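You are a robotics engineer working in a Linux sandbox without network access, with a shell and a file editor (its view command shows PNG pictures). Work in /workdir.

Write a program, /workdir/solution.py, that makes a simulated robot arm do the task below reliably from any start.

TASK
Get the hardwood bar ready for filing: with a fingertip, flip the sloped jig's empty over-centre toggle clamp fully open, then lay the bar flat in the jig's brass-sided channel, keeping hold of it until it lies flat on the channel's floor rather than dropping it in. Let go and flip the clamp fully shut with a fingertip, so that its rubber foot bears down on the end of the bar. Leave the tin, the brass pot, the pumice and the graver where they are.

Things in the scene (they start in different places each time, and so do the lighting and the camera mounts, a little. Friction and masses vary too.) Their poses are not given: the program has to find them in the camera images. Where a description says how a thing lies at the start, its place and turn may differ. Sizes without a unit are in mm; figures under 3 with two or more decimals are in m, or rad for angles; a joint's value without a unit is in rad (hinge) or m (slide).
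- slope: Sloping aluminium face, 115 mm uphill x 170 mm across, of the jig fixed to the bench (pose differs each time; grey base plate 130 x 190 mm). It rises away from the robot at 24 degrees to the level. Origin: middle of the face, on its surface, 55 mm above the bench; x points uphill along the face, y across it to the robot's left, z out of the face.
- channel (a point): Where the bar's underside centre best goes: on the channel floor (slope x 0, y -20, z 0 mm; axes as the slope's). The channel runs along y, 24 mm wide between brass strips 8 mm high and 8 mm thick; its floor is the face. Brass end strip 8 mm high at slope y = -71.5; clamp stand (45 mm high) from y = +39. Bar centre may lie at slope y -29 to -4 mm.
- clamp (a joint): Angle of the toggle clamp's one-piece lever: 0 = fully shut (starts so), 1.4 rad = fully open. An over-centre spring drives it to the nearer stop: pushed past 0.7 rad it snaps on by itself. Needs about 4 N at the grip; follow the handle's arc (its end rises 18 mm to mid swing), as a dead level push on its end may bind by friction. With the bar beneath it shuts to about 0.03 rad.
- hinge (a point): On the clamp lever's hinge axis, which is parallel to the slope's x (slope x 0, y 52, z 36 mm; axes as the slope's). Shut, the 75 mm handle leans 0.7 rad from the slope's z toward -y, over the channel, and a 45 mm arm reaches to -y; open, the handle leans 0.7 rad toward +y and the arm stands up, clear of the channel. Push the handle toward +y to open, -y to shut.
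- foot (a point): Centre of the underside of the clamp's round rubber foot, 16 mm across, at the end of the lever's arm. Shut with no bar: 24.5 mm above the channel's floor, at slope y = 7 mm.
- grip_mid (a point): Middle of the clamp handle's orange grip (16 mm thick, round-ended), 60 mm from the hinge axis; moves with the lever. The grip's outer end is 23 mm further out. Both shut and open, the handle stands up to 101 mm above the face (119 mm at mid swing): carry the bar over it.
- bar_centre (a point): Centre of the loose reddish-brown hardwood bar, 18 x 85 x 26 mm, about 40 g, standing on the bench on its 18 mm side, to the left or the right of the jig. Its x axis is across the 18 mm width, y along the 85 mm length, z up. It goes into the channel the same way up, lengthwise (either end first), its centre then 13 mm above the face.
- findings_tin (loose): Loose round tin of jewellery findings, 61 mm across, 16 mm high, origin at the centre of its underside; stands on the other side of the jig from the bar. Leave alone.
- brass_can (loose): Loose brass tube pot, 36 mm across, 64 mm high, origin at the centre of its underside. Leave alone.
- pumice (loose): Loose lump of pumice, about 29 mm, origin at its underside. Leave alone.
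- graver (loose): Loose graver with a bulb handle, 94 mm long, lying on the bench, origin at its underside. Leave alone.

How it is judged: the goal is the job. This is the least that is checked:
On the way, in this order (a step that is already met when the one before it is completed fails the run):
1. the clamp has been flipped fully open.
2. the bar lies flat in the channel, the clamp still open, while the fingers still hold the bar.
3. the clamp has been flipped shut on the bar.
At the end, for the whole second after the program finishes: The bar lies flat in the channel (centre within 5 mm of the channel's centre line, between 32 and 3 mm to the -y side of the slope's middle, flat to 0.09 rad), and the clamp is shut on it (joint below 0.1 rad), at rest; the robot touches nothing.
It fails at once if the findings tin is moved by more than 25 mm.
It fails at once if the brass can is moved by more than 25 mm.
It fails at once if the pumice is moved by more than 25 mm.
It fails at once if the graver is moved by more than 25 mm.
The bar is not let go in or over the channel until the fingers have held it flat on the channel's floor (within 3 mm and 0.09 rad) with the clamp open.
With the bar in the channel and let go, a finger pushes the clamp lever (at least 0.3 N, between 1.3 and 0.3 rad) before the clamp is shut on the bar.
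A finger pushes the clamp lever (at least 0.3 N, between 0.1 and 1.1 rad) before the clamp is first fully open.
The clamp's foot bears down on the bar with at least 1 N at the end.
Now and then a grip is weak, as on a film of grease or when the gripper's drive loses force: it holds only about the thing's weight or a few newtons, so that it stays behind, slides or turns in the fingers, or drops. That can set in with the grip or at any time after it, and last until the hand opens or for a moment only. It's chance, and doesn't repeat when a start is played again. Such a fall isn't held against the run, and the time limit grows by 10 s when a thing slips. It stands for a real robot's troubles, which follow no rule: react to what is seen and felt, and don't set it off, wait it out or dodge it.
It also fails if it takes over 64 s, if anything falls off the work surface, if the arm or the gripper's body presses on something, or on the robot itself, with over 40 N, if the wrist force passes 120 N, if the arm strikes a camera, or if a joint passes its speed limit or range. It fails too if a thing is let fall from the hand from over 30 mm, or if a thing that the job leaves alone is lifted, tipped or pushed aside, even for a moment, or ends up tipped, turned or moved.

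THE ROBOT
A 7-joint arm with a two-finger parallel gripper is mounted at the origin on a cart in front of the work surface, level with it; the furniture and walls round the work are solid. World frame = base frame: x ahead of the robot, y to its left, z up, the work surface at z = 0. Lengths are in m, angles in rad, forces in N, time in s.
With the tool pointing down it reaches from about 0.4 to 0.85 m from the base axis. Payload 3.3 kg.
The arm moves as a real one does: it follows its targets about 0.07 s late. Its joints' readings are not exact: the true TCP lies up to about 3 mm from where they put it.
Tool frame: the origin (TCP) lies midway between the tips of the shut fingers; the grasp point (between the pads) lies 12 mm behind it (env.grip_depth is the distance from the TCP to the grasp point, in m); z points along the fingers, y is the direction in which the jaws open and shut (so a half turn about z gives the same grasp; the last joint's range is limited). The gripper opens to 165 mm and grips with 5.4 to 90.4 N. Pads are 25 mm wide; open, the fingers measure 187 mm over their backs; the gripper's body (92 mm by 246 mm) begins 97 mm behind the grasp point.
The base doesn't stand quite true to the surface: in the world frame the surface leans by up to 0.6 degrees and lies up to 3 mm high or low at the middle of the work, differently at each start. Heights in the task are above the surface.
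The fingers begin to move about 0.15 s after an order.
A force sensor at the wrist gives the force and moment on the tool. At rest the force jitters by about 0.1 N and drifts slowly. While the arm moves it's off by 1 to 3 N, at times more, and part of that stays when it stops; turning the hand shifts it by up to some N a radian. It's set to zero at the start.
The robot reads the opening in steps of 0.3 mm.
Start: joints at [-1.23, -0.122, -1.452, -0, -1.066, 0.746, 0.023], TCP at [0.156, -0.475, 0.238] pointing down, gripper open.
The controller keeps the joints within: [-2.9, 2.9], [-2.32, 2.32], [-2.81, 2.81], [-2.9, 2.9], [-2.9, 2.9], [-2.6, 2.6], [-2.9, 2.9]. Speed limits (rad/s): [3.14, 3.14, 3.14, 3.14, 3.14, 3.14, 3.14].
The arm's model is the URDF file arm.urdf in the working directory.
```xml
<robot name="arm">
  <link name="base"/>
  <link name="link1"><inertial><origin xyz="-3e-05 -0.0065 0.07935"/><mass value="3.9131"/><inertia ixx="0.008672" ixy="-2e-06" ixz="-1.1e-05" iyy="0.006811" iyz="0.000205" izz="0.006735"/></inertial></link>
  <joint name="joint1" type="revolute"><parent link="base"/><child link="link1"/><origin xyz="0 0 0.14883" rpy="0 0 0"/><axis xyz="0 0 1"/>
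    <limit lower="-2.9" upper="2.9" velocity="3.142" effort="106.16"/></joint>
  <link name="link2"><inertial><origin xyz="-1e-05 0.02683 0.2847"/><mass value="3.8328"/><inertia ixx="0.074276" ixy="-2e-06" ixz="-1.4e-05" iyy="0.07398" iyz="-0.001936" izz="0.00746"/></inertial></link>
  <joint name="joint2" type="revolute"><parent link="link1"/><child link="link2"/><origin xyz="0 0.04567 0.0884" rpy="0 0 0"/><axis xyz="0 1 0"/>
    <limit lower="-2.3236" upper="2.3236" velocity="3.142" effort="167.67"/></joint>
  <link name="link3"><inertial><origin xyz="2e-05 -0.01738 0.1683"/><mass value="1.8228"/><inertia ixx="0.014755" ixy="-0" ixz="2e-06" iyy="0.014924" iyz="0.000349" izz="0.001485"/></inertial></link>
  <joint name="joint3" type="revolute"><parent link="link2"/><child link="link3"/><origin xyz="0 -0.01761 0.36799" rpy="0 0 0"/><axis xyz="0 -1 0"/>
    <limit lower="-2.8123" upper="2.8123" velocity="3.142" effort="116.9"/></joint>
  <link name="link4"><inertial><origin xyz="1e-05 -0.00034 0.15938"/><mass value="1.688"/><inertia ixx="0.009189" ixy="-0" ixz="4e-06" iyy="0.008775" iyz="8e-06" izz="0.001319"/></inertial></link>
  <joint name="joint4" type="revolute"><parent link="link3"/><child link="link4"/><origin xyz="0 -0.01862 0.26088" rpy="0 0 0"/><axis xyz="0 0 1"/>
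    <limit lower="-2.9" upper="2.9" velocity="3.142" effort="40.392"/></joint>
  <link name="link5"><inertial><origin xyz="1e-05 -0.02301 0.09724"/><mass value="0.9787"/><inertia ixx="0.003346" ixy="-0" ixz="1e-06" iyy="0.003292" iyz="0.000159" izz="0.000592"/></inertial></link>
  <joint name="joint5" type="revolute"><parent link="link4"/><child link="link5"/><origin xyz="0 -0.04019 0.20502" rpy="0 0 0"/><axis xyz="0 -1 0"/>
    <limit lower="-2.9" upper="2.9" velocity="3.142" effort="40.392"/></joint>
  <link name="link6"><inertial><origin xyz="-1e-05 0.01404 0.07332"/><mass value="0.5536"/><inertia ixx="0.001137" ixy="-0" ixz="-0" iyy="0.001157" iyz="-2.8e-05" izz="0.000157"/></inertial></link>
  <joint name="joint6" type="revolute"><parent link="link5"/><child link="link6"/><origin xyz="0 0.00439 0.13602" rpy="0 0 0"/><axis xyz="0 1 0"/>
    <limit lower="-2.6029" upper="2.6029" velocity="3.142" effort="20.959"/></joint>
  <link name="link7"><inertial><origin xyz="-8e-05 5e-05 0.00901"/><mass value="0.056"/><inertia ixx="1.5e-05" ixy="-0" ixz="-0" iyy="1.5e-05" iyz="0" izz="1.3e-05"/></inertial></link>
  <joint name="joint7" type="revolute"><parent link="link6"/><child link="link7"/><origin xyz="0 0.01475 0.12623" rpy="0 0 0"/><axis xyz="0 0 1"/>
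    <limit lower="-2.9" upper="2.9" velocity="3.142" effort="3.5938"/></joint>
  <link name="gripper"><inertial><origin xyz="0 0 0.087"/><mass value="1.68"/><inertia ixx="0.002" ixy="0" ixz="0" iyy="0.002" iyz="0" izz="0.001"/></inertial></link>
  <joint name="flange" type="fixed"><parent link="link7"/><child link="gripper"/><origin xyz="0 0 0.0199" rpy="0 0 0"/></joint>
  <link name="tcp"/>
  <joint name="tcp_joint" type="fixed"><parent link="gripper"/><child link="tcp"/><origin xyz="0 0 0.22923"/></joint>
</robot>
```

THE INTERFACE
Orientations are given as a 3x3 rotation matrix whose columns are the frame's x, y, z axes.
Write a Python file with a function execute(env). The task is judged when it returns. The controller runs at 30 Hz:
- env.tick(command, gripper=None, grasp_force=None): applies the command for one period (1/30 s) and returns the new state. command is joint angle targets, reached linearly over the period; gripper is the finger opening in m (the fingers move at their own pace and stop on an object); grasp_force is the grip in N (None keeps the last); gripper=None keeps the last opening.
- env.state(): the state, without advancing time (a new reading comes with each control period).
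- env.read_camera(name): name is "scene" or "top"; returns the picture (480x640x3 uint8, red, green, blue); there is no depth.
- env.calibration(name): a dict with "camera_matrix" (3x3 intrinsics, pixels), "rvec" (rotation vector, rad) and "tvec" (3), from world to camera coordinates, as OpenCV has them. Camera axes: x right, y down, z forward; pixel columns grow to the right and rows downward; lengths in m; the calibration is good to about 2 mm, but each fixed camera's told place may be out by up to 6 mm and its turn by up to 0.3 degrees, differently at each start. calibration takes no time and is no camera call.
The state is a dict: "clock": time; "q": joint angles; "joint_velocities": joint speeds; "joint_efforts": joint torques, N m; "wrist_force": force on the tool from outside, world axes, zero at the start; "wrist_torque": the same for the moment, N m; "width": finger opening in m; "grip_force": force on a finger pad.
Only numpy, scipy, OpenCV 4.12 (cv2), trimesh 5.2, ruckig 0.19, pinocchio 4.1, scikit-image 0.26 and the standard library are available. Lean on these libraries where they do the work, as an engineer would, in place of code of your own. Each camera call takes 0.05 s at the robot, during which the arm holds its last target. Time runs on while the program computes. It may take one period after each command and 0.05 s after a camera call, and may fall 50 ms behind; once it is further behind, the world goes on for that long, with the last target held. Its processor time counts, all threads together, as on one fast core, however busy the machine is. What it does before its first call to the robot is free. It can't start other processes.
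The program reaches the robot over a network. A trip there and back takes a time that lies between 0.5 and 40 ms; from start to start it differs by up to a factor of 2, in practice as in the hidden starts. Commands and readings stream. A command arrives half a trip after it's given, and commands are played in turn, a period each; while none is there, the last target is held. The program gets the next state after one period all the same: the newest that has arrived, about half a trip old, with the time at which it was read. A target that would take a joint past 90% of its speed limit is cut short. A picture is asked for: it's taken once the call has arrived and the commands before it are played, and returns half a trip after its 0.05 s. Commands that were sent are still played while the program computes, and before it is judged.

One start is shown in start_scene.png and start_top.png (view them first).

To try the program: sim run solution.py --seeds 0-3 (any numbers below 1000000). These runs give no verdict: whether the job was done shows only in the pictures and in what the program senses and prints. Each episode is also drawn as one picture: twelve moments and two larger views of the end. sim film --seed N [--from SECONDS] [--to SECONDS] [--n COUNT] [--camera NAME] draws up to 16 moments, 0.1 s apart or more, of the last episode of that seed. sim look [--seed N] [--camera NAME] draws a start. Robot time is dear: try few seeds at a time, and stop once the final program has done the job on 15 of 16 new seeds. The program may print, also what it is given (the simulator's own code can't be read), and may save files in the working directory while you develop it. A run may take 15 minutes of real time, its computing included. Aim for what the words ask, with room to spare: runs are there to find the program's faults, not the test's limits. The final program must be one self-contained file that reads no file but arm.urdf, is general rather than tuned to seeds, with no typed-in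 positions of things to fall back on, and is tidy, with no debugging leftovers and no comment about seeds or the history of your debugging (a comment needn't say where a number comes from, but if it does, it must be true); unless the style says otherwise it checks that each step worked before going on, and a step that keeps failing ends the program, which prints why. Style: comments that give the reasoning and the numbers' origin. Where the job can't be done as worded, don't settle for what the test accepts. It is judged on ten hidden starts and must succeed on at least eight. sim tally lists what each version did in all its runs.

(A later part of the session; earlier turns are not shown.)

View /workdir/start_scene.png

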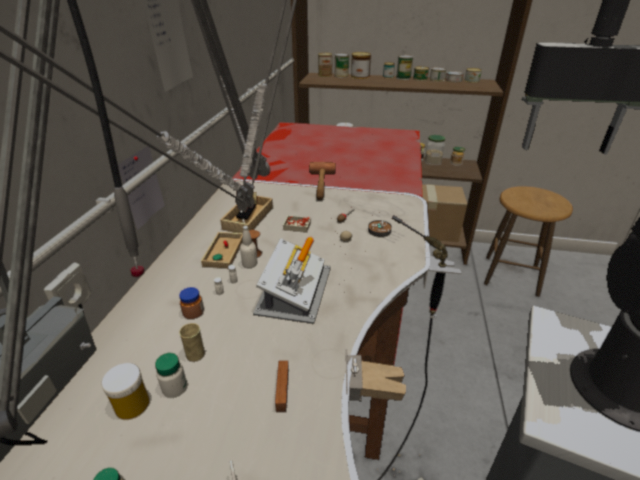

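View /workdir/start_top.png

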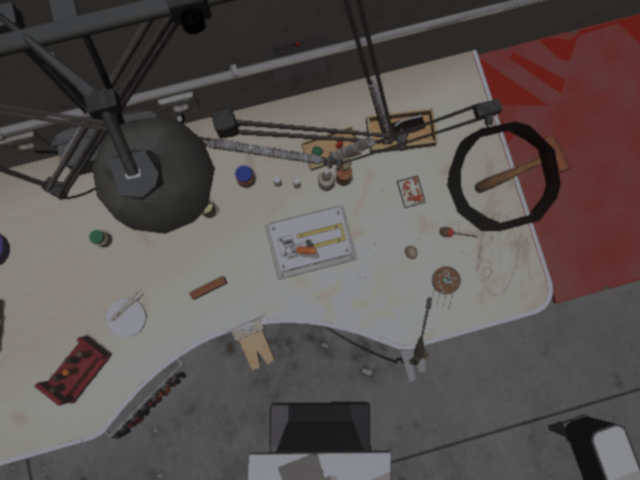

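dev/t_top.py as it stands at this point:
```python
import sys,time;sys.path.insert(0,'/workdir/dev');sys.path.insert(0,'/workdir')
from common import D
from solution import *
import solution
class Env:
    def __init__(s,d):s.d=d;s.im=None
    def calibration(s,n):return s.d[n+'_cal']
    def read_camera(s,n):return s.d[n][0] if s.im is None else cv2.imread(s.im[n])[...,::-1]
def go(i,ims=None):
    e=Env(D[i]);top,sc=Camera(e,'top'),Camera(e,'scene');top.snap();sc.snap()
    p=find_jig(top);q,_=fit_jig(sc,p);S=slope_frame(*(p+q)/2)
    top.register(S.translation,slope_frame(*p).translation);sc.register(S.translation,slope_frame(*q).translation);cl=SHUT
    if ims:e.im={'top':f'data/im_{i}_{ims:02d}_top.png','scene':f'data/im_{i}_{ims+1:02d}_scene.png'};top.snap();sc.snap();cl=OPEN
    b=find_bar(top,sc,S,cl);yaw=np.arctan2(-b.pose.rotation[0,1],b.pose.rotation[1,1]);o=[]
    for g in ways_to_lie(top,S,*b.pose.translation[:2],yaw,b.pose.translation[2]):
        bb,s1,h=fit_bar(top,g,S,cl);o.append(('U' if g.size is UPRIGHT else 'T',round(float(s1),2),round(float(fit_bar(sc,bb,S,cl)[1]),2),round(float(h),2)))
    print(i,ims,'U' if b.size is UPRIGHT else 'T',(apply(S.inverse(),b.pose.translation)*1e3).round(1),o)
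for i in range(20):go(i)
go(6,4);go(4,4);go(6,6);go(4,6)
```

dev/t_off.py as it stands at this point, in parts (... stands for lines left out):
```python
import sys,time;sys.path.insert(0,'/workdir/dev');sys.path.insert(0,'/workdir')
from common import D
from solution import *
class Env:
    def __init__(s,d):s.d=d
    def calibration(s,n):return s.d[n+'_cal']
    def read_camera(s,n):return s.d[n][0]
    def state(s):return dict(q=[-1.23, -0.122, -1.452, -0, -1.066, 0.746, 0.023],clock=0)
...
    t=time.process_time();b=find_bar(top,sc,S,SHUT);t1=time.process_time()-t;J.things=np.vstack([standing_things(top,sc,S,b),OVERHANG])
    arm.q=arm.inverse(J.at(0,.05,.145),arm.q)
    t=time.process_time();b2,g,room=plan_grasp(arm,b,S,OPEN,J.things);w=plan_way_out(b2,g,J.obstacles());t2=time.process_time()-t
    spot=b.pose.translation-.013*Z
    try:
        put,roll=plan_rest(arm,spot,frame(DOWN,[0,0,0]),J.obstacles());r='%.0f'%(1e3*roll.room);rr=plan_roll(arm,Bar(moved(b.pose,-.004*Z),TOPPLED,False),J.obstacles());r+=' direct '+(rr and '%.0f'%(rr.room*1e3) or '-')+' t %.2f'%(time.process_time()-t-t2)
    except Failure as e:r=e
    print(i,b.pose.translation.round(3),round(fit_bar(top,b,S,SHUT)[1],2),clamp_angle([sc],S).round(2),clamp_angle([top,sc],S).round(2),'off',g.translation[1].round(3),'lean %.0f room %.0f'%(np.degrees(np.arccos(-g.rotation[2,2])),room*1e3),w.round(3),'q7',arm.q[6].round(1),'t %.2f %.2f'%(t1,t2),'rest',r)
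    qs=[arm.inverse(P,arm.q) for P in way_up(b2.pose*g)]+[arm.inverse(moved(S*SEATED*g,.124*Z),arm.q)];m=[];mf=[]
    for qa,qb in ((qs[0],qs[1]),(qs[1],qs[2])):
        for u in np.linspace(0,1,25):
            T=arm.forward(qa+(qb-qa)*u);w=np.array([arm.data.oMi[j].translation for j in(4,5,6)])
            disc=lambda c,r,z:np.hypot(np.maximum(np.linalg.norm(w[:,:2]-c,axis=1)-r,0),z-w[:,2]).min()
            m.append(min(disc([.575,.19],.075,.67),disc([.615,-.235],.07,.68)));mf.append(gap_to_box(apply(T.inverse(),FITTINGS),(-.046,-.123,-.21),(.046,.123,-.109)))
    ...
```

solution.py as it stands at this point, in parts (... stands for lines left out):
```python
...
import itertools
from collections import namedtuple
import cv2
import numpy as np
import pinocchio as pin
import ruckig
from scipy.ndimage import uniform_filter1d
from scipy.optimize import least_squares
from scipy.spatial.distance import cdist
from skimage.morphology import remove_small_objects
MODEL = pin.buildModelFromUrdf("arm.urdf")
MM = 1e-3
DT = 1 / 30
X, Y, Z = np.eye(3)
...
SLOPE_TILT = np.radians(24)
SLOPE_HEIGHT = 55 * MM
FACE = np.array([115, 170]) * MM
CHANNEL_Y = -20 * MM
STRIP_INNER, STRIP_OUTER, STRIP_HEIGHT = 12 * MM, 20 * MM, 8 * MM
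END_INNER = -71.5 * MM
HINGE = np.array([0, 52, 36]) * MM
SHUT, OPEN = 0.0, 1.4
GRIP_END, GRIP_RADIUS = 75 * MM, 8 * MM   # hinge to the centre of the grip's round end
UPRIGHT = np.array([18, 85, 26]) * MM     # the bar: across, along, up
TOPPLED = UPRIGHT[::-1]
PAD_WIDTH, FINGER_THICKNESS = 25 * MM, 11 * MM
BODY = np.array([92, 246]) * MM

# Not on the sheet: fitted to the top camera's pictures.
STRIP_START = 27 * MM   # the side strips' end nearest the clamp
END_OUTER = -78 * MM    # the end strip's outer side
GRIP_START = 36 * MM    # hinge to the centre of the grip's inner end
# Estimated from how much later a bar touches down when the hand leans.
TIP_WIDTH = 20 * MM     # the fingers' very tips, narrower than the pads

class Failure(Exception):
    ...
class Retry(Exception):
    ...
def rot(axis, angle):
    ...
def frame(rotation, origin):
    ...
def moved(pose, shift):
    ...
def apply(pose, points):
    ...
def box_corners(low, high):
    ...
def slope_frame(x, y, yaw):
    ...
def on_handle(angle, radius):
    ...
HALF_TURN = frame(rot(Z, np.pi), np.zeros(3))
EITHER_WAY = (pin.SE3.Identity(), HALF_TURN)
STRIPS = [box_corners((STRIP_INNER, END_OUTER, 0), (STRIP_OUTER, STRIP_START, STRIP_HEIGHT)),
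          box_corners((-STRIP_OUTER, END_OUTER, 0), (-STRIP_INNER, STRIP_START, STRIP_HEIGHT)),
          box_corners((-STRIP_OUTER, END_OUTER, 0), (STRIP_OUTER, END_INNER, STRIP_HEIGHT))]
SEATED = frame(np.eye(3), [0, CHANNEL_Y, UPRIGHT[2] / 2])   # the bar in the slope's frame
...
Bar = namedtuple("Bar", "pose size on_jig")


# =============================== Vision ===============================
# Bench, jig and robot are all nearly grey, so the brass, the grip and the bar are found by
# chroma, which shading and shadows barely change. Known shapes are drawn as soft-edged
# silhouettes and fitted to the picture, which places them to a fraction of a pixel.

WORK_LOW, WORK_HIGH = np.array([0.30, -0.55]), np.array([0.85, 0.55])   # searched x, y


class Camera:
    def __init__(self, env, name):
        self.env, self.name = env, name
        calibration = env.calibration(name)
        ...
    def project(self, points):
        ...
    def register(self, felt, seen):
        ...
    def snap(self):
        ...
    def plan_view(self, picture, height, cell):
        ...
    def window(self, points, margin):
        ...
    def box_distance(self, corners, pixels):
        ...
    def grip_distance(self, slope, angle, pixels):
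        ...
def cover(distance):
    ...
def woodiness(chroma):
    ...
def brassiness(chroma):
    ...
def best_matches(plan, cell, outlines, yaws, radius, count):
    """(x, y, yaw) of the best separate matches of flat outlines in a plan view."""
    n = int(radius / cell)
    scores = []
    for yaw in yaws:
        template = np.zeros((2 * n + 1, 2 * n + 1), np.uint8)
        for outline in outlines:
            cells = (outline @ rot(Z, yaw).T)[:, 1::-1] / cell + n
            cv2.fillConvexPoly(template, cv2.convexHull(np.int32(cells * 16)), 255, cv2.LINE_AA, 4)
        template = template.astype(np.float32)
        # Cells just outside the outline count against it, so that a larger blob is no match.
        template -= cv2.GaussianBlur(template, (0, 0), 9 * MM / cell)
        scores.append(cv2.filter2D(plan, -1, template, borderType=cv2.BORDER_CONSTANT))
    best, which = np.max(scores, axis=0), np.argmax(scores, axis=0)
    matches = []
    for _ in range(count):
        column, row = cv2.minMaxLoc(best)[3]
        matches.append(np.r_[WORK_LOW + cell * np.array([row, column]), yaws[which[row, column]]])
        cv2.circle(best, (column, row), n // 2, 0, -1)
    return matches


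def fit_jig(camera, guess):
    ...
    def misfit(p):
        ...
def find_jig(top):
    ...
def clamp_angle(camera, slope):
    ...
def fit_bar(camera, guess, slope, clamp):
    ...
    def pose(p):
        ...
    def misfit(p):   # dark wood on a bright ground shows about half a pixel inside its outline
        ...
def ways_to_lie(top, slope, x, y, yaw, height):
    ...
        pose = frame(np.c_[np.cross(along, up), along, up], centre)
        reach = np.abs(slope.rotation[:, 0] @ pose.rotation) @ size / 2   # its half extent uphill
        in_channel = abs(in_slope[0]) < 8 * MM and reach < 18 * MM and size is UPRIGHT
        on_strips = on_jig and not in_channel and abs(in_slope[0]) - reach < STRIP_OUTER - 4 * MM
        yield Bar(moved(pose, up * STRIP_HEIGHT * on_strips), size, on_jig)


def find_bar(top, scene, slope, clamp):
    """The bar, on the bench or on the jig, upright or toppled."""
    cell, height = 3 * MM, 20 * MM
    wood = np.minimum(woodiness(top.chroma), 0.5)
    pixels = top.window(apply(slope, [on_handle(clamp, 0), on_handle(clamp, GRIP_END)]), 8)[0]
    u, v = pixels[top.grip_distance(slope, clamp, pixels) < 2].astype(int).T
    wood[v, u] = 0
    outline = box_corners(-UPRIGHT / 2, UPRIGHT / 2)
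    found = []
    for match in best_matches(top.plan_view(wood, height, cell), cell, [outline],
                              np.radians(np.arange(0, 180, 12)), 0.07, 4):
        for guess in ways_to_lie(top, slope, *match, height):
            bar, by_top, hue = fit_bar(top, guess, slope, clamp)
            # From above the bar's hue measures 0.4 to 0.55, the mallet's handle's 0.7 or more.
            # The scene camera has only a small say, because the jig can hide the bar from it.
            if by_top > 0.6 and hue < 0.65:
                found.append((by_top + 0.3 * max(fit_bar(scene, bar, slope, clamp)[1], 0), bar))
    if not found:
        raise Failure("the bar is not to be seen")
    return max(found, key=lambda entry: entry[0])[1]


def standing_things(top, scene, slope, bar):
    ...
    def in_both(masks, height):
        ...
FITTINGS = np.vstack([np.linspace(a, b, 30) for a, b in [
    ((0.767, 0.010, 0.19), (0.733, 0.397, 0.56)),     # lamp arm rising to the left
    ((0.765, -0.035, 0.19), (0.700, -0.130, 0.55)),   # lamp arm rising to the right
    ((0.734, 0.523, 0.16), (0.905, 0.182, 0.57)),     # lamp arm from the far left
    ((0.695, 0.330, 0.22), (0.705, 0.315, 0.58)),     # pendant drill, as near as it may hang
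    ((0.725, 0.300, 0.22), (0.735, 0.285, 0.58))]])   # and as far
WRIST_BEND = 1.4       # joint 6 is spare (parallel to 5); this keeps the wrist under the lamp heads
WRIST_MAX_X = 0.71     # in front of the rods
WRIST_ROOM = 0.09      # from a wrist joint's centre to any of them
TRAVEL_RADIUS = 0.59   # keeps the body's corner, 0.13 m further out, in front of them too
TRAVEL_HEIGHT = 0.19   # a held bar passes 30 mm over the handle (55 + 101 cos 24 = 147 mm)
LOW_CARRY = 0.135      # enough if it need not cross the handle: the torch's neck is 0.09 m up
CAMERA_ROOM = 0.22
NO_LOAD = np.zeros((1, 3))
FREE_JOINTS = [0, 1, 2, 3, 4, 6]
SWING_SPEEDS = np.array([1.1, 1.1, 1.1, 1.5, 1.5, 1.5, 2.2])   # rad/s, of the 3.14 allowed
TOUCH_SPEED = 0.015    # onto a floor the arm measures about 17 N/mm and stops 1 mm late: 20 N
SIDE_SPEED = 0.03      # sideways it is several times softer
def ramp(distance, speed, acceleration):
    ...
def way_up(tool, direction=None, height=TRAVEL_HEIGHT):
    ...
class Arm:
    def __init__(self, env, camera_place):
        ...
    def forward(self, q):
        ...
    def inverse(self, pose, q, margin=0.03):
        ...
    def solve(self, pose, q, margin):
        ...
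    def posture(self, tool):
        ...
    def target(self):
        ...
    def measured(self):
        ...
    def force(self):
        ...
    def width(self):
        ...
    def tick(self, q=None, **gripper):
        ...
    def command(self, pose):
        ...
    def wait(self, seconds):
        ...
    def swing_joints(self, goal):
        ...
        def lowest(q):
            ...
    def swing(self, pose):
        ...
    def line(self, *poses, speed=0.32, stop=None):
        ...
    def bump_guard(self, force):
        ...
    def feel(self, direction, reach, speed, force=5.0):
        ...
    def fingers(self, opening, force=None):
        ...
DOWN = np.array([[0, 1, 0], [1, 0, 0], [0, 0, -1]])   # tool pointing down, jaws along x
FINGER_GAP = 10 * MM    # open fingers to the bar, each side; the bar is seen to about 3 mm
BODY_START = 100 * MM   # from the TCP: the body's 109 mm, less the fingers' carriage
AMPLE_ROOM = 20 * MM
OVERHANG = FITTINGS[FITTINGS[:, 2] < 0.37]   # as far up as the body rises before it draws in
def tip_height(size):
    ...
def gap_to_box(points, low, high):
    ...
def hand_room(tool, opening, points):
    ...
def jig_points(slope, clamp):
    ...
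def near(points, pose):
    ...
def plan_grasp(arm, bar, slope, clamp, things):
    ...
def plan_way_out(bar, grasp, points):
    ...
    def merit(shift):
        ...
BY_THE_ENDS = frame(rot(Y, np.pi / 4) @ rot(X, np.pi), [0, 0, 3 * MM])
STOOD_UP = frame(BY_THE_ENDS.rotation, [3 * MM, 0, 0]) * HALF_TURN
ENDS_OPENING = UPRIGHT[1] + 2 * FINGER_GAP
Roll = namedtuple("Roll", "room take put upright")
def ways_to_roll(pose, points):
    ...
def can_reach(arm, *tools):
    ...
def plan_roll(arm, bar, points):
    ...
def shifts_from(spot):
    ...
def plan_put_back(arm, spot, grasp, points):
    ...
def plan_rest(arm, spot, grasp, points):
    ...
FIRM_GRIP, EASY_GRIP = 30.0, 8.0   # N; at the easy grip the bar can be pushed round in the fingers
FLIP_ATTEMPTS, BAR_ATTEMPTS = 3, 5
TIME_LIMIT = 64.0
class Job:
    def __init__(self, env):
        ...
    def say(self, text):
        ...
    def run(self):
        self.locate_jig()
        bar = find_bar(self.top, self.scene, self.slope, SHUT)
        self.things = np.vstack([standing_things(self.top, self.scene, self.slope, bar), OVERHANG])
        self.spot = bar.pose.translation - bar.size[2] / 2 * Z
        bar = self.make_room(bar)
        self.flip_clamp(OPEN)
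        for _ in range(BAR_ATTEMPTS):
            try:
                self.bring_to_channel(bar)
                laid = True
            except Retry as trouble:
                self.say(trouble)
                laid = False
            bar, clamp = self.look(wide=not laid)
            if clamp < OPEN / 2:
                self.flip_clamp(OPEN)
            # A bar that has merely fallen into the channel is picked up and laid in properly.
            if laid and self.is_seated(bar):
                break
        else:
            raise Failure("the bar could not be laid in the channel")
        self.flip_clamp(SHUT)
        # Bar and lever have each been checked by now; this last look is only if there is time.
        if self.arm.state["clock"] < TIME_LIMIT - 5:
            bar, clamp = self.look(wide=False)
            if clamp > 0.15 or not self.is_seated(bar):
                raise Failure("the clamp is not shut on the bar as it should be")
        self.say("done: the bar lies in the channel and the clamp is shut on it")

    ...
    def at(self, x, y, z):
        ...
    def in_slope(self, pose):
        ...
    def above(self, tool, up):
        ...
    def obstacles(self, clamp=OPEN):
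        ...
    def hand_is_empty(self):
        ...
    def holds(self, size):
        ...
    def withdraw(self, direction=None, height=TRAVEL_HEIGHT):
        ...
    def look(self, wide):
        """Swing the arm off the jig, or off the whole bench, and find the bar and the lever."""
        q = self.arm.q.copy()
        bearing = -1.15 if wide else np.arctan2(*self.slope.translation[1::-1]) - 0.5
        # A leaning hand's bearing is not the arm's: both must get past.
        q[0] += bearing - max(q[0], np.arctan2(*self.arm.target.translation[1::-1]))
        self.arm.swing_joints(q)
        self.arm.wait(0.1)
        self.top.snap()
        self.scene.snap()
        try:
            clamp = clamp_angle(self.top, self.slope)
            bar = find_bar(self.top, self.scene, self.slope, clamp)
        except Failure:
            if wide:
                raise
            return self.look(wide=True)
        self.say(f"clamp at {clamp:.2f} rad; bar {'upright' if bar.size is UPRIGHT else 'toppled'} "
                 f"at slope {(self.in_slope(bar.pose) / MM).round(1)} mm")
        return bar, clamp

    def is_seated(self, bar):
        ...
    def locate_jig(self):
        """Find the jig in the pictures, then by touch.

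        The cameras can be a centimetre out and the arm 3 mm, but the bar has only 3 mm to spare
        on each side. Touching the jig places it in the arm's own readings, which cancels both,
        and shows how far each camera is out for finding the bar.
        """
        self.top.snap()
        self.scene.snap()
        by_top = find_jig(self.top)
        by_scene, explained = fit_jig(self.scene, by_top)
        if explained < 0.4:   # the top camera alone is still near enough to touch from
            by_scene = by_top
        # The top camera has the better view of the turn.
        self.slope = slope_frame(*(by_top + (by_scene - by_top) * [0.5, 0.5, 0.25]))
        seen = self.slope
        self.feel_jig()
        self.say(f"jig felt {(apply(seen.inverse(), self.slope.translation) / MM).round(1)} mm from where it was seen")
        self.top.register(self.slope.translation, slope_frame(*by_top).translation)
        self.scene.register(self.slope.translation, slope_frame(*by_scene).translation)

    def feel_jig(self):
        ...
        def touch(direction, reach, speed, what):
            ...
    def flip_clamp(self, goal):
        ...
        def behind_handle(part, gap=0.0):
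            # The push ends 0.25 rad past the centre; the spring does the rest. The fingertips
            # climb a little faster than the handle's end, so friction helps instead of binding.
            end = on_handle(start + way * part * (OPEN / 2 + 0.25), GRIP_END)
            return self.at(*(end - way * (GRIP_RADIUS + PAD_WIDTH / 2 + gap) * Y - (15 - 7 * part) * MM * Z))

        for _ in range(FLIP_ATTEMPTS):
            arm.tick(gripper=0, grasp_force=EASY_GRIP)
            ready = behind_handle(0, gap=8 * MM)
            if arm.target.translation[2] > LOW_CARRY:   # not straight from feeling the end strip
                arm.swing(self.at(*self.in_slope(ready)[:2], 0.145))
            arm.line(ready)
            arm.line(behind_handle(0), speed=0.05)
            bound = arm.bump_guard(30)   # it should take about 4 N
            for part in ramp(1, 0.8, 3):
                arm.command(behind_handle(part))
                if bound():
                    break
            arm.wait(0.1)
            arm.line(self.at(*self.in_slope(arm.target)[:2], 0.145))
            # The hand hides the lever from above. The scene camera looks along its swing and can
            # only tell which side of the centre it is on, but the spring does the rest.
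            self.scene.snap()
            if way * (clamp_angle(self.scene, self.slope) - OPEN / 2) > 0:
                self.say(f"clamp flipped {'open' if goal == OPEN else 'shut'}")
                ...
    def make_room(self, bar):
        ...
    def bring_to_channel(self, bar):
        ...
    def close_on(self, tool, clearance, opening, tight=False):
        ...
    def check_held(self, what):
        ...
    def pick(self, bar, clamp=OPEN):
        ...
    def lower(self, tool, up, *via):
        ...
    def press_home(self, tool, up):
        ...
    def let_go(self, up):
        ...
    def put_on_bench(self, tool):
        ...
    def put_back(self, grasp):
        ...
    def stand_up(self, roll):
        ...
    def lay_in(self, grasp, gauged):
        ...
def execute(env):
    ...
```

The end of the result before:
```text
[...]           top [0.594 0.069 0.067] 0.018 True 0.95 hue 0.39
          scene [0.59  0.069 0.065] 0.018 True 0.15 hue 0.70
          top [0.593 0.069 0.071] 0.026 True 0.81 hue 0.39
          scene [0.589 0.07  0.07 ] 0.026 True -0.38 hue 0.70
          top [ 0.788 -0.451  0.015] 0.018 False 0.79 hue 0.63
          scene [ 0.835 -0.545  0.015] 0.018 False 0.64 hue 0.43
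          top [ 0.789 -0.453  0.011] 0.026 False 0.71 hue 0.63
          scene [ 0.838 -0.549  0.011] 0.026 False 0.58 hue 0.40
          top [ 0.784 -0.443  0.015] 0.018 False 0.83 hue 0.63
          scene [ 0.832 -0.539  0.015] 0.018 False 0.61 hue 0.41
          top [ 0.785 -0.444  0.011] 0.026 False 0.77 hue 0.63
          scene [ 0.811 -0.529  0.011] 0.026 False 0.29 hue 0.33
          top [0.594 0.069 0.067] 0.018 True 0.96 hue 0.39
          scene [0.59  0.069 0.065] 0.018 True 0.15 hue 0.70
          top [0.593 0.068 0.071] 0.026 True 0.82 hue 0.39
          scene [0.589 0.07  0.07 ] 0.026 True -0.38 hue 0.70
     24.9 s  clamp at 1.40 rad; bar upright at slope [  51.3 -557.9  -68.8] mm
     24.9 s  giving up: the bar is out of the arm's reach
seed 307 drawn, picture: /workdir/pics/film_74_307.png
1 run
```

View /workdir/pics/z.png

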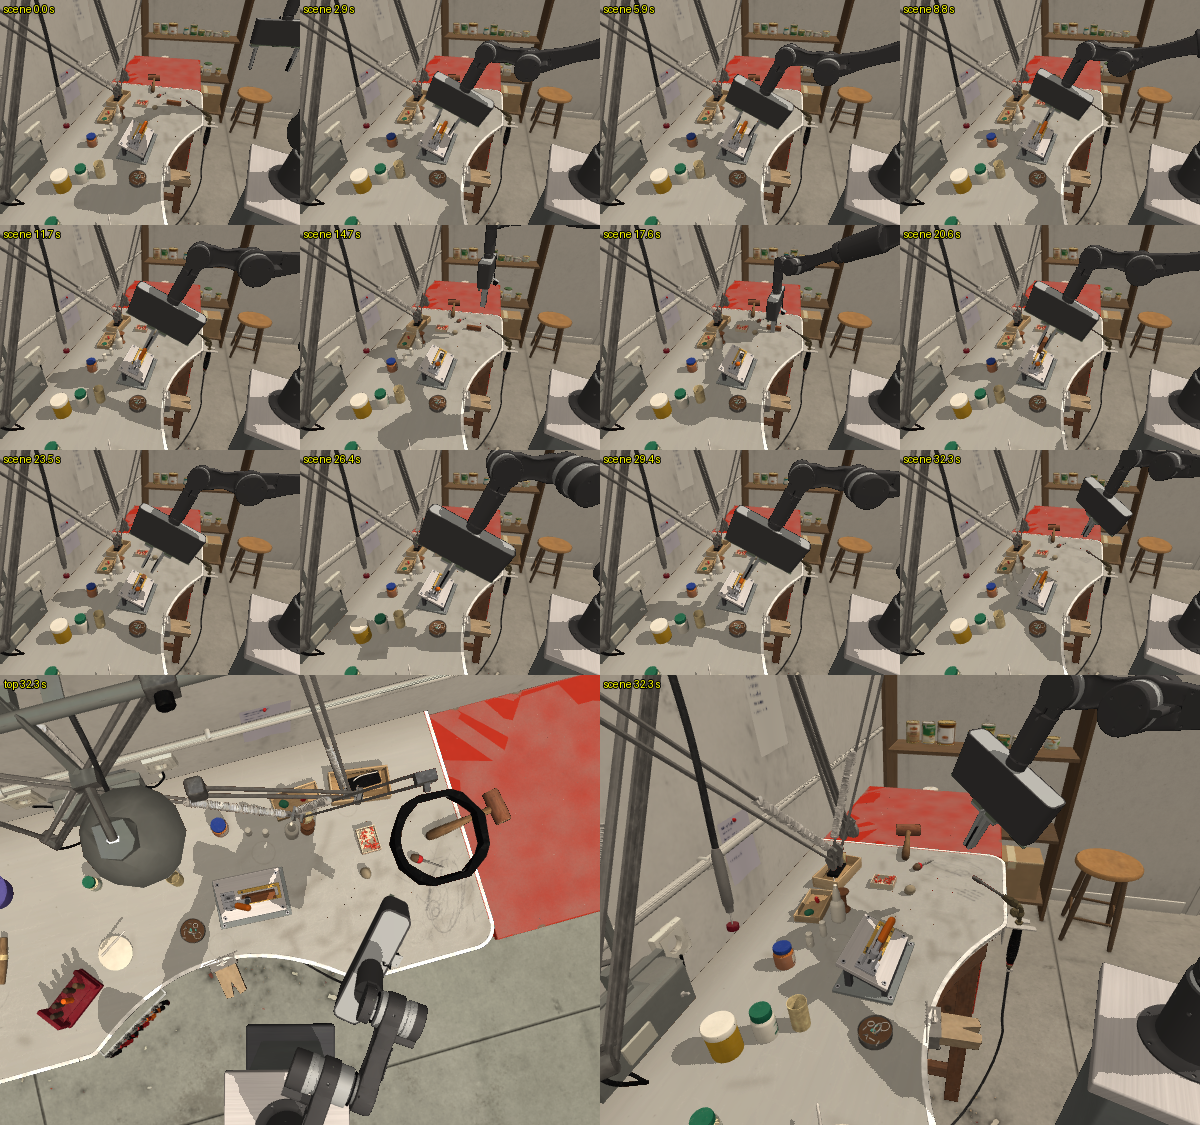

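```bash
cd /workdir; python - <<'E'
s=open('solution.py').read()
def R(a,b,n=1):
    global s
    assert s.count(a)==n,a
    s=s.replace(a,b)
R("def find_bar(top, scene, slope, clamp):","def find_bar(top, slope, clamp):")
a=s.index("            bar, by_top, hue = fit_bar");b=s.index("    if not found:")
s=s[:a]+'''            bar, explained, hue = fit_bar(top, guess, slope, clamp)
            # A mallet's handle has much the same shape, but is yellower (hue 0.63 and up, the
            # bar's 0.4 to 0.5) and lies beyond the arm's reach.
            if explained > 0.7 and hue < 0.7 and np.linalg.norm(bar.pose.translation[:2]) < REACH:
                found.append((explained - hue, bar))
'''+s[b:]
R("find_bar(self.top, self.scene, self.slope,","find_bar(self.top, self.slope,",2)
R("""        self.top.snap()
        self.scene.snap()
        try:""","""        self.top.snap()
        try:""")
R("WORK_LOW, WORK_HIGH = np.array([0.30, -0.55]), np.array([0.85, 0.55])   # searched x, y","WORK_LOW, WORK_HIGH = np.array([0.30, -0.55]), np.array([REACH, 0.55])   # searched x, y")
R("BODY = np.array([92, 246]) * MM\n","BODY = np.array([92, 246]) * MM\nREACH = 0.85\n")
R("cv2.circle(best, (column, row), n // 2, 0, -1)","cv2.circle(best, (column, row), 2 * n // 3, 0, -1)")
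open('solution.py','w').write(s)
E
sed -i 's/find_bar(top,sc,S/find_bar(top,S/; s/clamp_angle(\[sc\],S)/clamp_angle(sc,S)/; s/clamp_angle(\[top,sc\],S)/clamp_angle(top,S)/' dev/t_top.py dev/t_off.py; python dev/t_top.py | cut -c1-40 | paste - - -
sim run solution.py --seeds 307 | tail -5; sim run solution.py --seeds 400-407 > dev/r3.log; grep -v -e drawn -e 'clamp flipped' -e printed -e 'jig felt' dev/r3.log | sed 's/peaks.*{/{/'
```

```text
0 None U [ -14.  -337.1  -39.7] [('U', 0	1 None U [ -63.3 -234.3  -17.8] [('U', 0	2 None U [ -75.6 -251.2  -12.3] [('U', 0
3 None U [ -19.7 -171.1  -37.2] [('U', 0	4 None U [ -62.5 -280.5  -18.2] [('U', 0	5 None U [-104.8  197.9    0.7] [('U', 0
6 None U [-113.7  290.7    4.6] [('U', 0	7 None U [  86.5 -480.7  -84.5] [('U', 0	8 None U [-150.5  211.7   21.1] [('U', 0
9 None U [ 65.5 154.5 -75.1] [('U', 0.99	10 None U [ -54.8 -169.7  -21.6] [('U', 	11 None U [-213.5  302.4   49.1] [('U', 
12 None U [  71.3 -251.1  -77.7] [('U', 	13 None U [ -33.  -196.   -31.3] [('U', 	14 None U [ 83.3 331.2 -83.1] [('U', 0.9
15 None U [-159.9  289.9   25.2] [('U', 	16 None U [ -10.1 -186.8  -41.5] [('U', 	17 None U [-209.2  322.1   47.2] [('U', 
18 None U [-100.3  150.9   -1.3] [('U', 	19 None U [-105.6  331.5    1. ] [('U', 	6 4 T [-105.9  265.4   -3.2] [('U', 0.91
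4 4 T [ -42.1 -243.4  -31.6] [('U', 0.84	6 6 U [ -4.6 -23.4  13. ] [('U', 0.97, 0	4 6 U [ -4.5 -21.   13. ] [('U', 0.98, 0
     29.4 s  clamp flipped shut
     30.6 s  clamp at 0.04 rad; bar upright at slope [ -4.6 -21.6  13. ] mm
     30.6 s  done: the bar lies in the channel and the clamp is shut on it
seed 307 drawn, picture: /workdir/pics/film_75_307.png
1 run
seed 400: ran (33.9 s, 0.42 s of it while the program computed)
  {'wrist_N': 17.44, 'joint_speed': 0.7}
     13.0 s  grasping -26 mm from the middle, leaning 36 degrees, with 13 mm of room
     23.5 s  the bar bears down with the hand +0.5 mm from the height expected
     26.1 s  clamp at 1.36 rad; bar upright at slope [ -4.6 -19.7  13. ] mm
     32.5 s  clamp at 0.04 rad; bar upright at slope [ -3.9 -19.8  13. ] mm
     32.5 s  done: the bar lies in the channel and the clamp is shut on it
seed 401: ran (32.15 s, 0.37 s of it while the program computed)
  {'wrist_N': 18.61, 'joint_speed': 0.66}
     13.3 s  grasping 0 mm from the middle, leaning 0 degrees, with 42 mm of room
     22.3 s  the bar bears down with the hand -1.1 mm from the height expected
     24.9 s  clamp at 1.36 rad; bar upright at slope [ -4.7 -21.5  13. ] mm
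     30.7 s  clamp at 0.04 rad; bar upright at slope [ -4.9 -34.   13. ] mm
     30.7 s  giving up: the clamp is not shut on the bar as it should be
seed 402: ran (33.8 s, 0.53 s of it while the program computed)
  {'wrist_N': 23.0, 'joint_speed': 0.46}
     13.7 s  grasping 0 mm from the middle, leaning 0 degrees, with 39 mm of room
     23.4 s  the bar bears down with the hand -1.5 mm from the height expected
     26.2 s  clamp at 1.36 rad; bar upright at slope [ -3.7 -17.9  13. ] mm
     32.4 s  clamp at 0.08 rad; bar upright at slope [ -4.6 -17.8  13. ] mm
     32.4 s  done: the bar lies in the channel and the clamp is shut on it
seed 403: ran (34.13 s, 0.42 s of it while the program computed)
  {'wrist_N': 21.91, 'joint_speed': 0.71}
     13.5 s  grasping 0 mm from the middle, leaning 12 degrees, with 27 mm of room
     23.0 s  the bar touched down early: pushing it flat
     24.0 s  the bar bears down with the hand -1.0 mm from the height expected
     26.6 s  clamp at 1.36 rad; bar upright at slope [ -4.6 -19.6  13. ] mm
     32.7 s  clamp at 0.04 rad; bar upright at slope [ -4.8 -20.4  13. ] mm
     32.7 s  done: the bar lies in the channel and the clamp is shut on it
seed 404: ran (32.49 s, 0.32 s of it while the program computed)
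  {'wrist_N': 21.49, 'joint_speed': 0.66}
     13.3 s  grasping 0 mm from the middle, leaning 0 degrees, with 34 mm of room
     22.4 s  the bar bears down with the hand -1.2 mm from the height expected
     25.0 s  clamp at 1.32 rad; bar upright at slope [ -4.  -17.9  13. ] mm
     31.1 s  clamp at 0.04 rad; bar upright at slope [ -3.9 -17.9  13. ] mm
     31.1 s  done: the bar lies in the channel and the clamp is shut on it
seed 405: ran (32.43 s, 0.19 s of it while the program computed)
  {'wrist_N': 24.66, 'joint_speed': 0.7}
     13.5 s  grasping 0 mm from the middle, leaning 0 degrees, with 47 mm of room
     22.6 s  the bar bears down with the hand -1.2 mm from the height expected
     25.2 s  clamp at 1.36 rad; bar upright at slope [ -4.2 -18.4  13. ] mm
     31.1 s  clamp at 0.04 rad; bar upright at slope [ -4.2 -18.3  13. ] mm
     31.1 s  done: the bar lies in the channel and the clamp is shut on it
seed 406: ran (33.87 s, 0.42 s of it while the program computed)
  {'wrist_N': 17.59, 'joint_speed': 0.72}
     13.1 s  grasping 0 mm from the middle, leaning 0 degrees, with 19 mm of room
     24.0 s  the bar bears down with the hand -1.0 mm from the height expected
     26.6 s  clamp at 1.36 rad; bar upright at slope [ -4.4 -20.6  13. ] mm
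     32.4 s  clamp at 0.04 rad; bar upright at slope [ -4.4 -20.7  13. ] mm
     32.4 s  done: the bar lies in the channel and the clamp is shut on it
seed 407: ran (32.77 s, 0.25 s of it while the program computed)
  {'wrist_N': 25.8, 'joint_speed': 0.61}
     13.2 s  grasping 0 mm from the middle, leaning 0 degrees, with 52 mm of room
     22.7 s  the bar bears down with the hand -1.4 mm from the height expected
     25.4 s  clamp at 1.36 rad; bar upright at slope [ -3.9 -19.8  13. ] mm
     31.4 s  clamp at 0.04 rad; bar upright at slope [ -3.9 -18.1  13. ] mm
     31.4 s  done: the bar lies in the channel and the clamp is shut on it
8 run
```

```bash
cd /workdir; cp $(grep '401 drawn' dev/r3.log | awk '{print $NF}') pics/y.png; cat > dev/save.py <<'E'

_find=find_bar
def find_bar(top,slope,clamp):
    import pickle
    pickle.dump((top.matrix,top.pose.homogeneous,top.shift,top.chroma,top.dimness,slope.homogeneous,clamp),open('/workdir/data/fb_%d_%03d.pkl'%(abs(top.pose.translation[0])*1e6,top.env.state()['clock']),'wb'))
    return _find(top,slope,clamp)
E
cat solution.py dev/save.py > dev/l.py; sim run dev/l.py --seeds 401 | tail -6; python - <<'E'
import pickle,glob,sys;sys.path.insert(0,'/workdir')
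from solution import *
T=[]
for f in sorted(glob.glob('data/fb_*'))[1:]:
    c=Camera.__new__(Camera);c.matrix,P,c.shift,c.chroma,c.dimness,S,cl=pickle.load(open(f,'rb'));c.pose=pin.SE3(P);S=pin.SE3(S)
    u,v=c.project(S.translation).astype(int);px=np.mgrid[v-20:v+20,u-25:u+45][::-1].reshape(2,-1).T;sl=np.s_[v-20:v+20,u-25:u+45]
    w=woodiness(c.chroma)[sl];keep=(c.grip_distance(S,cl,px).reshape(40,70)>2)&((c.dimness[sl]<.35)|(w>.25))&(brassiness(c.chroma)[sl]<.08)
    T.append(cv2.resize(np.dstack([~keep*200,np.clip(w*500,0,255),np.clip(w*500,0,255)]).astype(np.uint8),None,fx=8,fy=8,interpolation=0))
y=cv2.imread('pics/y.png')[860:1000,220:400];cv2.imwrite('pics/z.png',np.hstack(T+[cv2.resize(y,(411,320),interpolation=cv2.INTER_CUBIC)]))
E
```

View /workdir/pics/z.png

```text
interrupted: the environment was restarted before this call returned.
```

```text
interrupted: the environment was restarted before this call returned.
```

Call bash:
```json
{"restart": true}
```

```bash
cd /workdir; ls -l --time-style=full-iso solution.py dev/r2.log dev/r3.log; ls data/fb_* 2>&1; python -m py_compile solution.py && echo compiles; grep -n -i -E 'seed|debug|imwrite|pickle|open\(' solution.py; timeout 30 sim tally | tail -25; cp $(grep '401 drawn' dev/r3.log | awk '{print $NF}') pics/y.png; python -c "
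import cv2;y=cv2.imread('pics/y.png');cv2.imwrite('pics/z.png',cv2.resize(cv2.hconcat([y[840:1000,200:400],y[840:1000,820:1020]]),None,fx=4,fy=4,interpolation=cv2.INTER_CUBIC))"
```

View /workdir/pics/z.png

```text
-rw-r--r-- 1 agent agent  6113 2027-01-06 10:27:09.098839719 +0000 dev/r2.log
-rw-r--r-- 1 agent agent  6156 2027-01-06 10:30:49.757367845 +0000 dev/r3.log
-rw-r--r-- 1 agent agent 53821 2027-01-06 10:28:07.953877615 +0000 solution.py
data/fb_45267_009.pkl
compiles
versions 1-14: 38 runs
version 15, solution.py: 10 runs, on seeds 9,14,100-107; peak wrist force 55 N, highest fall 0 mm, largest shift of a thing to be left alone 0 mm
version 16, dev/a2.py: 1 runs, on seeds 19; peak wrist force 19 N, highest fall 0 mm, largest shift of a thing to be left alone 0 mm
version 17, dev/a2.py: 1 runs, on seeds 19; peak wrist force 19 N, highest fall 0 mm, largest shift of a thing to be left alone 0 mm
version 18, solution.py: 3 runs, on seeds 2,9,14; peak wrist force 21 N, highest fall 0 mm, largest shift of a thing to be left alone 0 mm
version 19, dev/inj4.py: 1 runs, on seeds 4; peak wrist force 18 N, highest fall 48 mm, largest shift of a thing to be left alone 0 mm
version 20, dev/inj107.py: 1 runs, on seeds 107; peak wrist force 15 N, highest fall 0 mm, largest shift of a thing to be left alone 0 mm
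version 21, solution.py: 1 runs, on seeds 18; peak wrist force 15 N, highest fall 0 mm, largest shift of a thing to be left alone 0 mm
version 22, solution.py: 8 runs, on seeds 200-207; peak wrist force 28 N, highest fall 0 mm, largest shift of a thing to be left alone 0 mm
version 23, solution.py: 9 runs, on seeds 201,300-307; peak wrist force 26 N, highest fall 0 mm, largest shift of a thing to be left alone 0 mm
version 24, dev/l.py: 1 runs, on seeds 307; peak wrist force 24 N, highest fall 0 mm, largest shift of a thing to be left alone 0 mm
version 25, solution.py as it stands: 9 runs, on seeds 307,400-407; peak wrist force 26 N, highest fall 0 mm, largest shift of a thing to be left alone 0 mm
version 26, dev/l.py: 1 runs, on seeds 401; peak wrist force 19 N, highest fall 0 mm, largest shift of a thing to be left alone 0 mm
```

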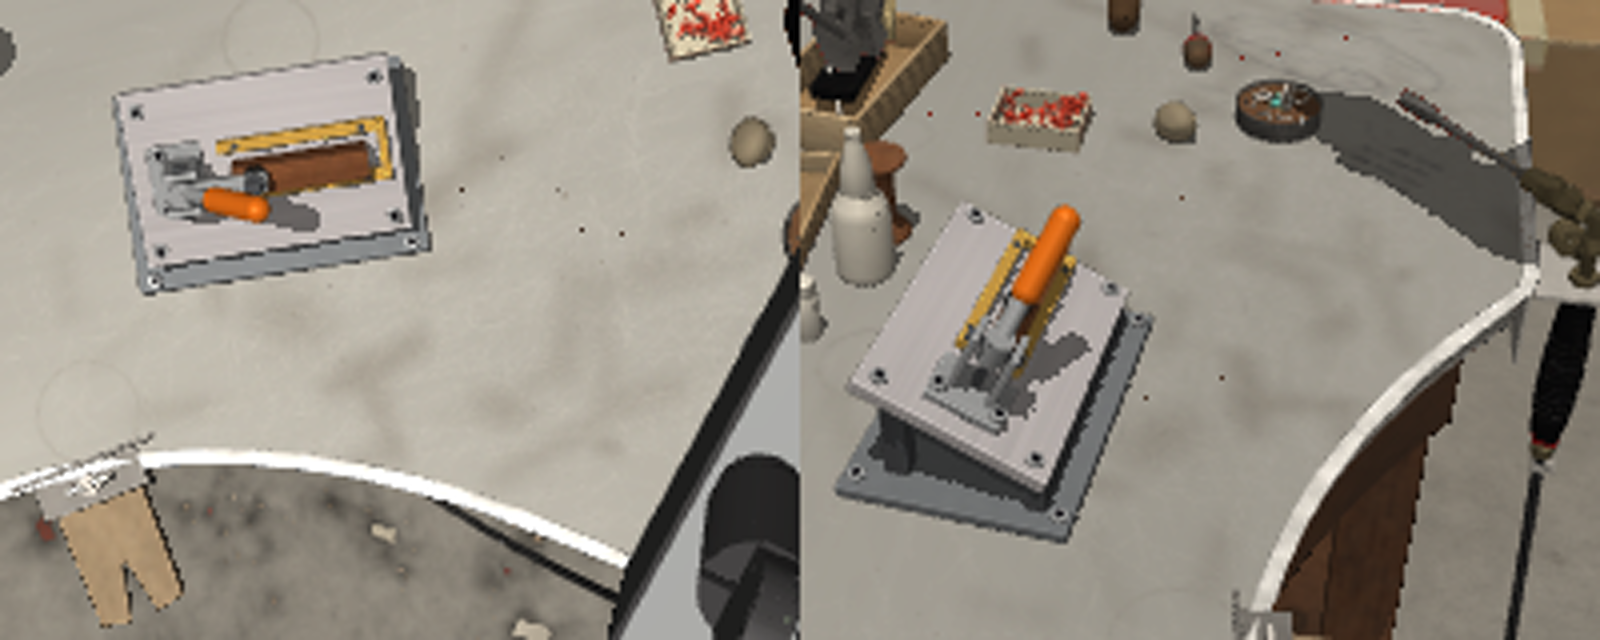

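```bash
cd /workdir; timeout 420 sim run solution.py --seeds 500-507 > dev/r4.log 2>&1; grep -v -e drawn -e 'clamp flipped' -e printed -e 'jig felt' dev/r4.log | sed 's/peaks.*{/{/'; timeout 30 sim tally | grep 'as it stands'; python - <<'E'
import cv2,re,numpy as np
fs=[f for l in('dev/r3.log','dev/r4.log') for f in re.findall(r'picture: (\S+)',open(l).read())]
T=[]
for f in fs:
    t=cv2.resize(cv2.imread(f)[850:990,195:395],None,fx=2.3,fy=2.3,interpolation=cv2.INTER_CUBIC);cv2.putText(t,f.split('_')[-1][:-4],(5,22),0,.7,(255,0,0),2);T.append(t)
T+=[T[0]*0]*(16-len(T))
cv2.imwrite('pics/z.png',np.vstack([np.hstack(T[i:i+4]) for i in range(0,16,4)]))
E
```

View /workdir/pics/z.png

```text
seed 500: ran (32.43 s, 0.35 s of it while the program computed)
  {'wrist_N': 21.51, 'joint_speed': 0.47}
     12.9 s  grasping 0 mm from the middle, leaning 0 degrees, with 20 mm of room
     22.4 s  the bar bears down with the hand -1.4 mm from the height expected
     25.1 s  clamp at 1.36 rad; bar upright at slope [ -4.3 -18.2  13. ] mm
     31.0 s  clamp at 0.04 rad; bar upright at slope [ -4.5 -17.1  13. ] mm
     31.0 s  done: the bar lies in the channel and the clamp is shut on it
seed 501: ran (33.67 s, 0.44 s of it while the program computed)
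  {'wrist_N': 25.51, 'joint_speed': 0.43}
     13.6 s  grasping 0 mm from the middle, leaning 0 degrees, with 45 mm of room
     23.4 s  the bar bears down with the hand -1.3 mm from the height expected
     26.1 s  clamp at 1.36 rad; bar upright at slope [ -3.6 -19.6  13. ] mm
     32.2 s  clamp at 0.04 rad; bar upright at slope [ -3.6 -19.5  13. ] mm
     32.2 s  done: the bar lies in the channel and the clamp is shut on it
seed 502: ran (33.08 s, 0.19 s of it while the program computed)
  {'wrist_N': 17.27, 'joint_speed': 0.46}
     12.8 s  grasping 0 mm from the middle, leaning 12 degrees, with 19 mm of room
     23.2 s  the bar bears down with the hand -1.3 mm from the height expected
     25.8 s  clamp at 1.36 rad; bar upright at slope [ -3.8 -21.6  13. ] mm
     31.7 s  clamp at 0.04 rad; bar upright at slope [ -4.  -22.5  13. ] mm
     31.7 s  done: the bar lies in the channel and the clamp is shut on it
seed 503: ran (33.62 s, 0.17 s of it while the program computed)
  {'wrist_N': 21.77, 'joint_speed': 0.71}
     13.4 s  grasping 0 mm from the middle, leaning 12 degrees, with 21 mm of room
     23.7 s  the bar bears down with the hand -1.5 mm from the height expected
     26.3 s  clamp at 1.36 rad; bar upright at slope [ -4.2 -20.5  13. ] mm
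     32.3 s  clamp at 0.04 rad; bar upright at slope [ -4.1 -20.6  13. ] mm
     32.3 s  done: the bar lies in the channel and the clamp is shut on it
seed 504: ran (33.2 s, 0.33 s of it while the program computed)
  {'wrist_N': 17.39, 'joint_speed': 0.48}
     12.9 s  grasping 0 mm from the middle, leaning 0 degrees, with 20 mm of room
     23.6 s  the bar bears down with the hand -1.3 mm from the height expected
     26.1 s  clamp at 1.36 rad; bar upright at slope [ -4.  -19.7  13. ] mm
     31.8 s  clamp at 0.04 rad; bar upright at slope [ -3.9 -19.4  13. ] mm
     31.8 s  done: the bar lies in the channel and the clamp is shut on it
seed 505: ran (33.12 s, 0.42 s of it while the program computed)
  {'wrist_N': 23.29, 'joint_speed': 0.38}
     13.1 s  grasping 0 mm from the middle, leaning 0 degrees, with 19 mm of room
     23.3 s  the bar bears down with the hand -1.3 mm from the height expected
     25.9 s  clamp at 1.36 rad; bar upright at slope [ -4.2 -20.7  13. ] mm
     31.7 s  clamp at 0.04 rad; bar upright at slope [ -4.1 -19.2  13. ] mm
     31.7 s  done: the bar lies in the channel and the clamp is shut on it
seed 506: ran (32.75 s, 0.28 s of it while the program computed)
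  {'wrist_N': 19.05, 'joint_speed': 0.7}
     13.3 s  grasping 0 mm from the middle, leaning 0 degrees, with 24 mm of room
     22.7 s  the bar bears down with the hand -1.3 mm from the height expected
     25.3 s  clamp at 1.36 rad; bar upright at slope [ -3.8 -19.5  13. ] mm
     31.3 s  clamp at 0.04 rad; bar upright at slope [ -3.9 -18.9  13. ] mm
     31.3 s  done: the bar lies in the channel and the clamp is shut on it
seed 507: ran (34.03 s, 0.48 s of it while the program computed)
  {'wrist_N': 23.98, 'joint_speed': 0.71}
     13.0 s  grasping 0 mm from the middle, leaning 12 degrees, with 27 mm of room
     22.9 s  the bar touched down early: pushing it flat
     23.9 s  the bar bears down with the hand -0.8 mm from the height expected
     26.5 s  clamp at 1.36 rad; bar upright at slope [ -3.8 -20.6  13. ] mm
     32.6 s  clamp at 0.04 rad; bar upright at slope [ -4.  -21.4  13. ] mm
     32.6 s  done: the bar lies in the channel and the clamp is shut on it
8 run
version 25, solution.py as it stands: 17 runs, on seeds 307,400-407,500-507; peak wrist force 26 N, highest fall 0 mm, largest shift of a thing to be left alone 0 mm
```

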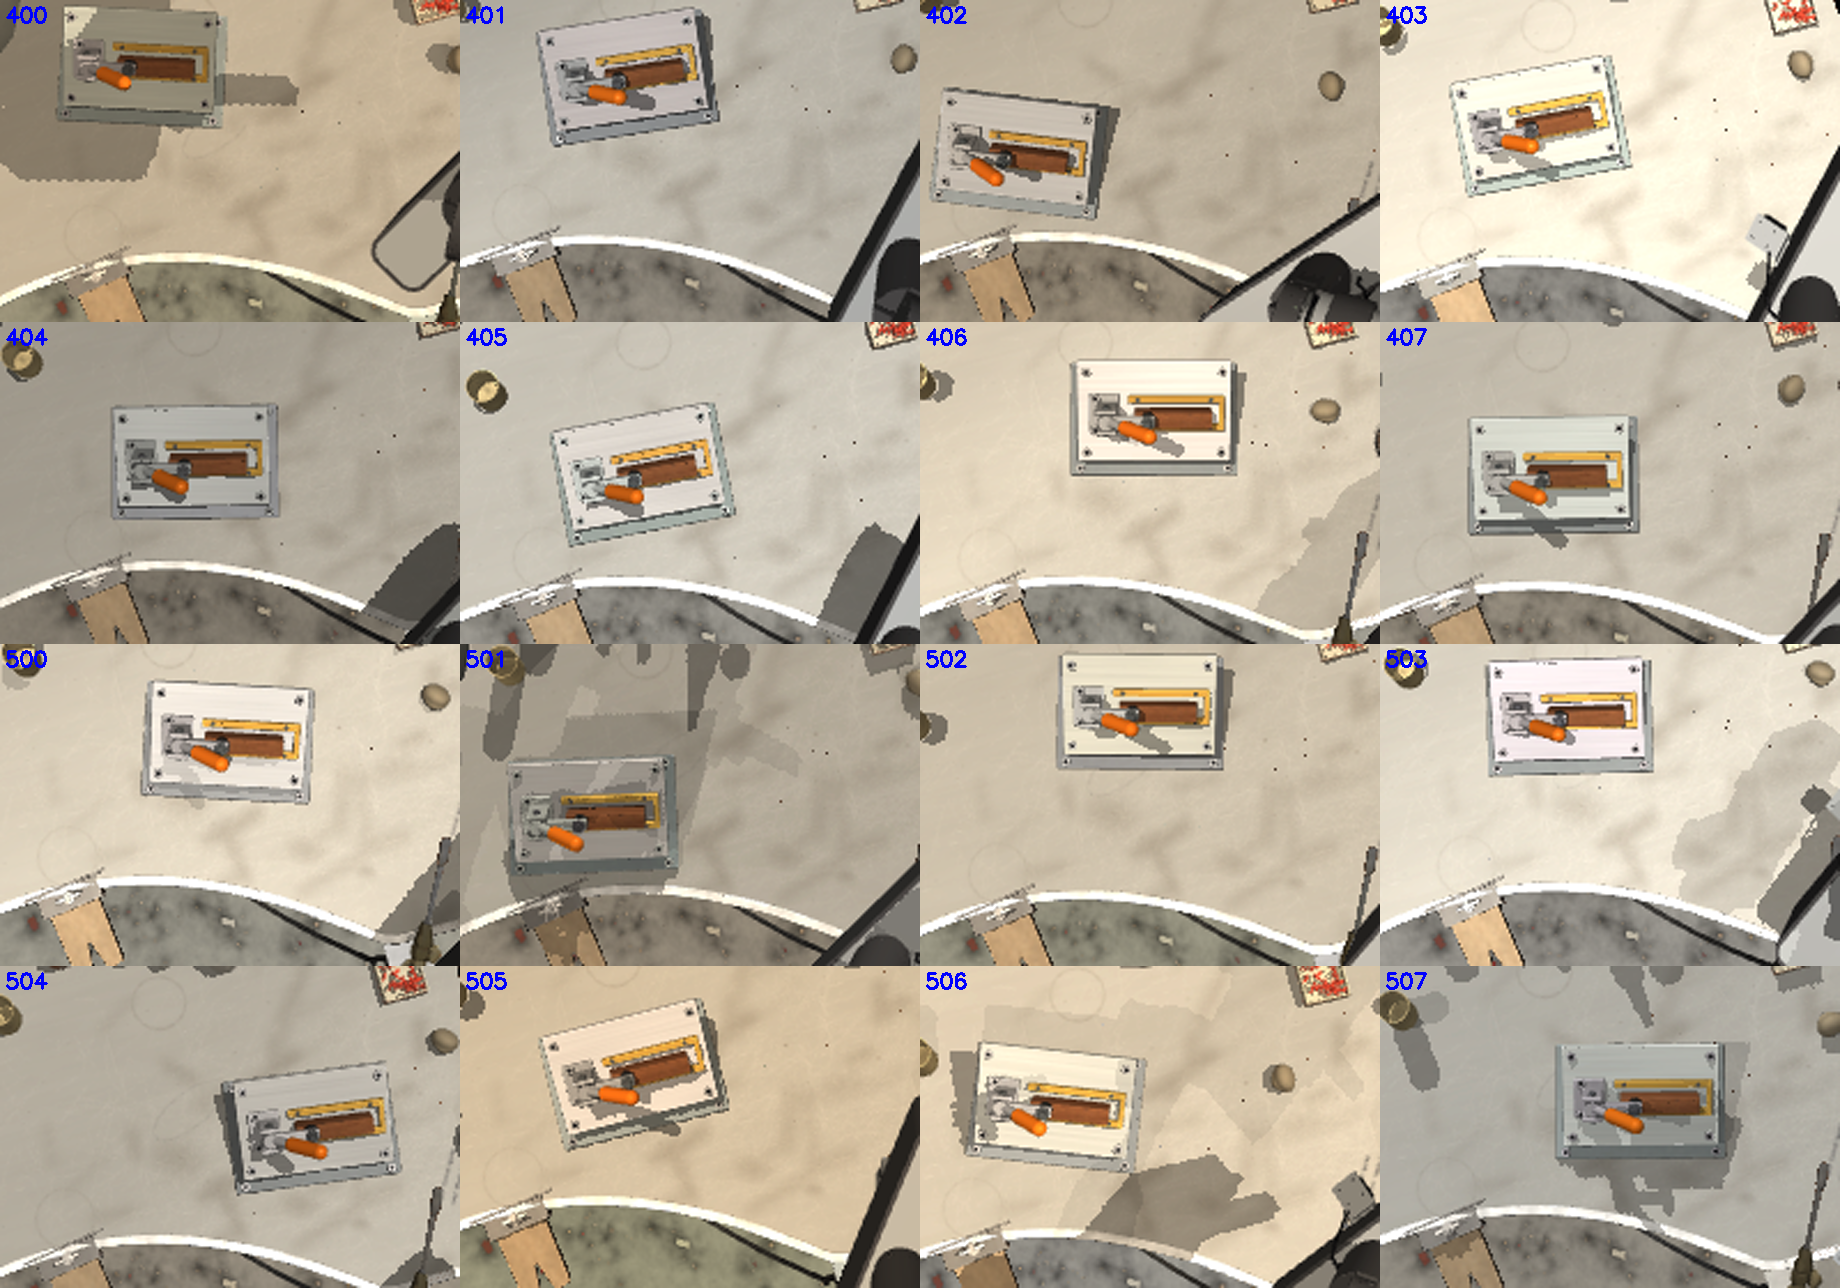

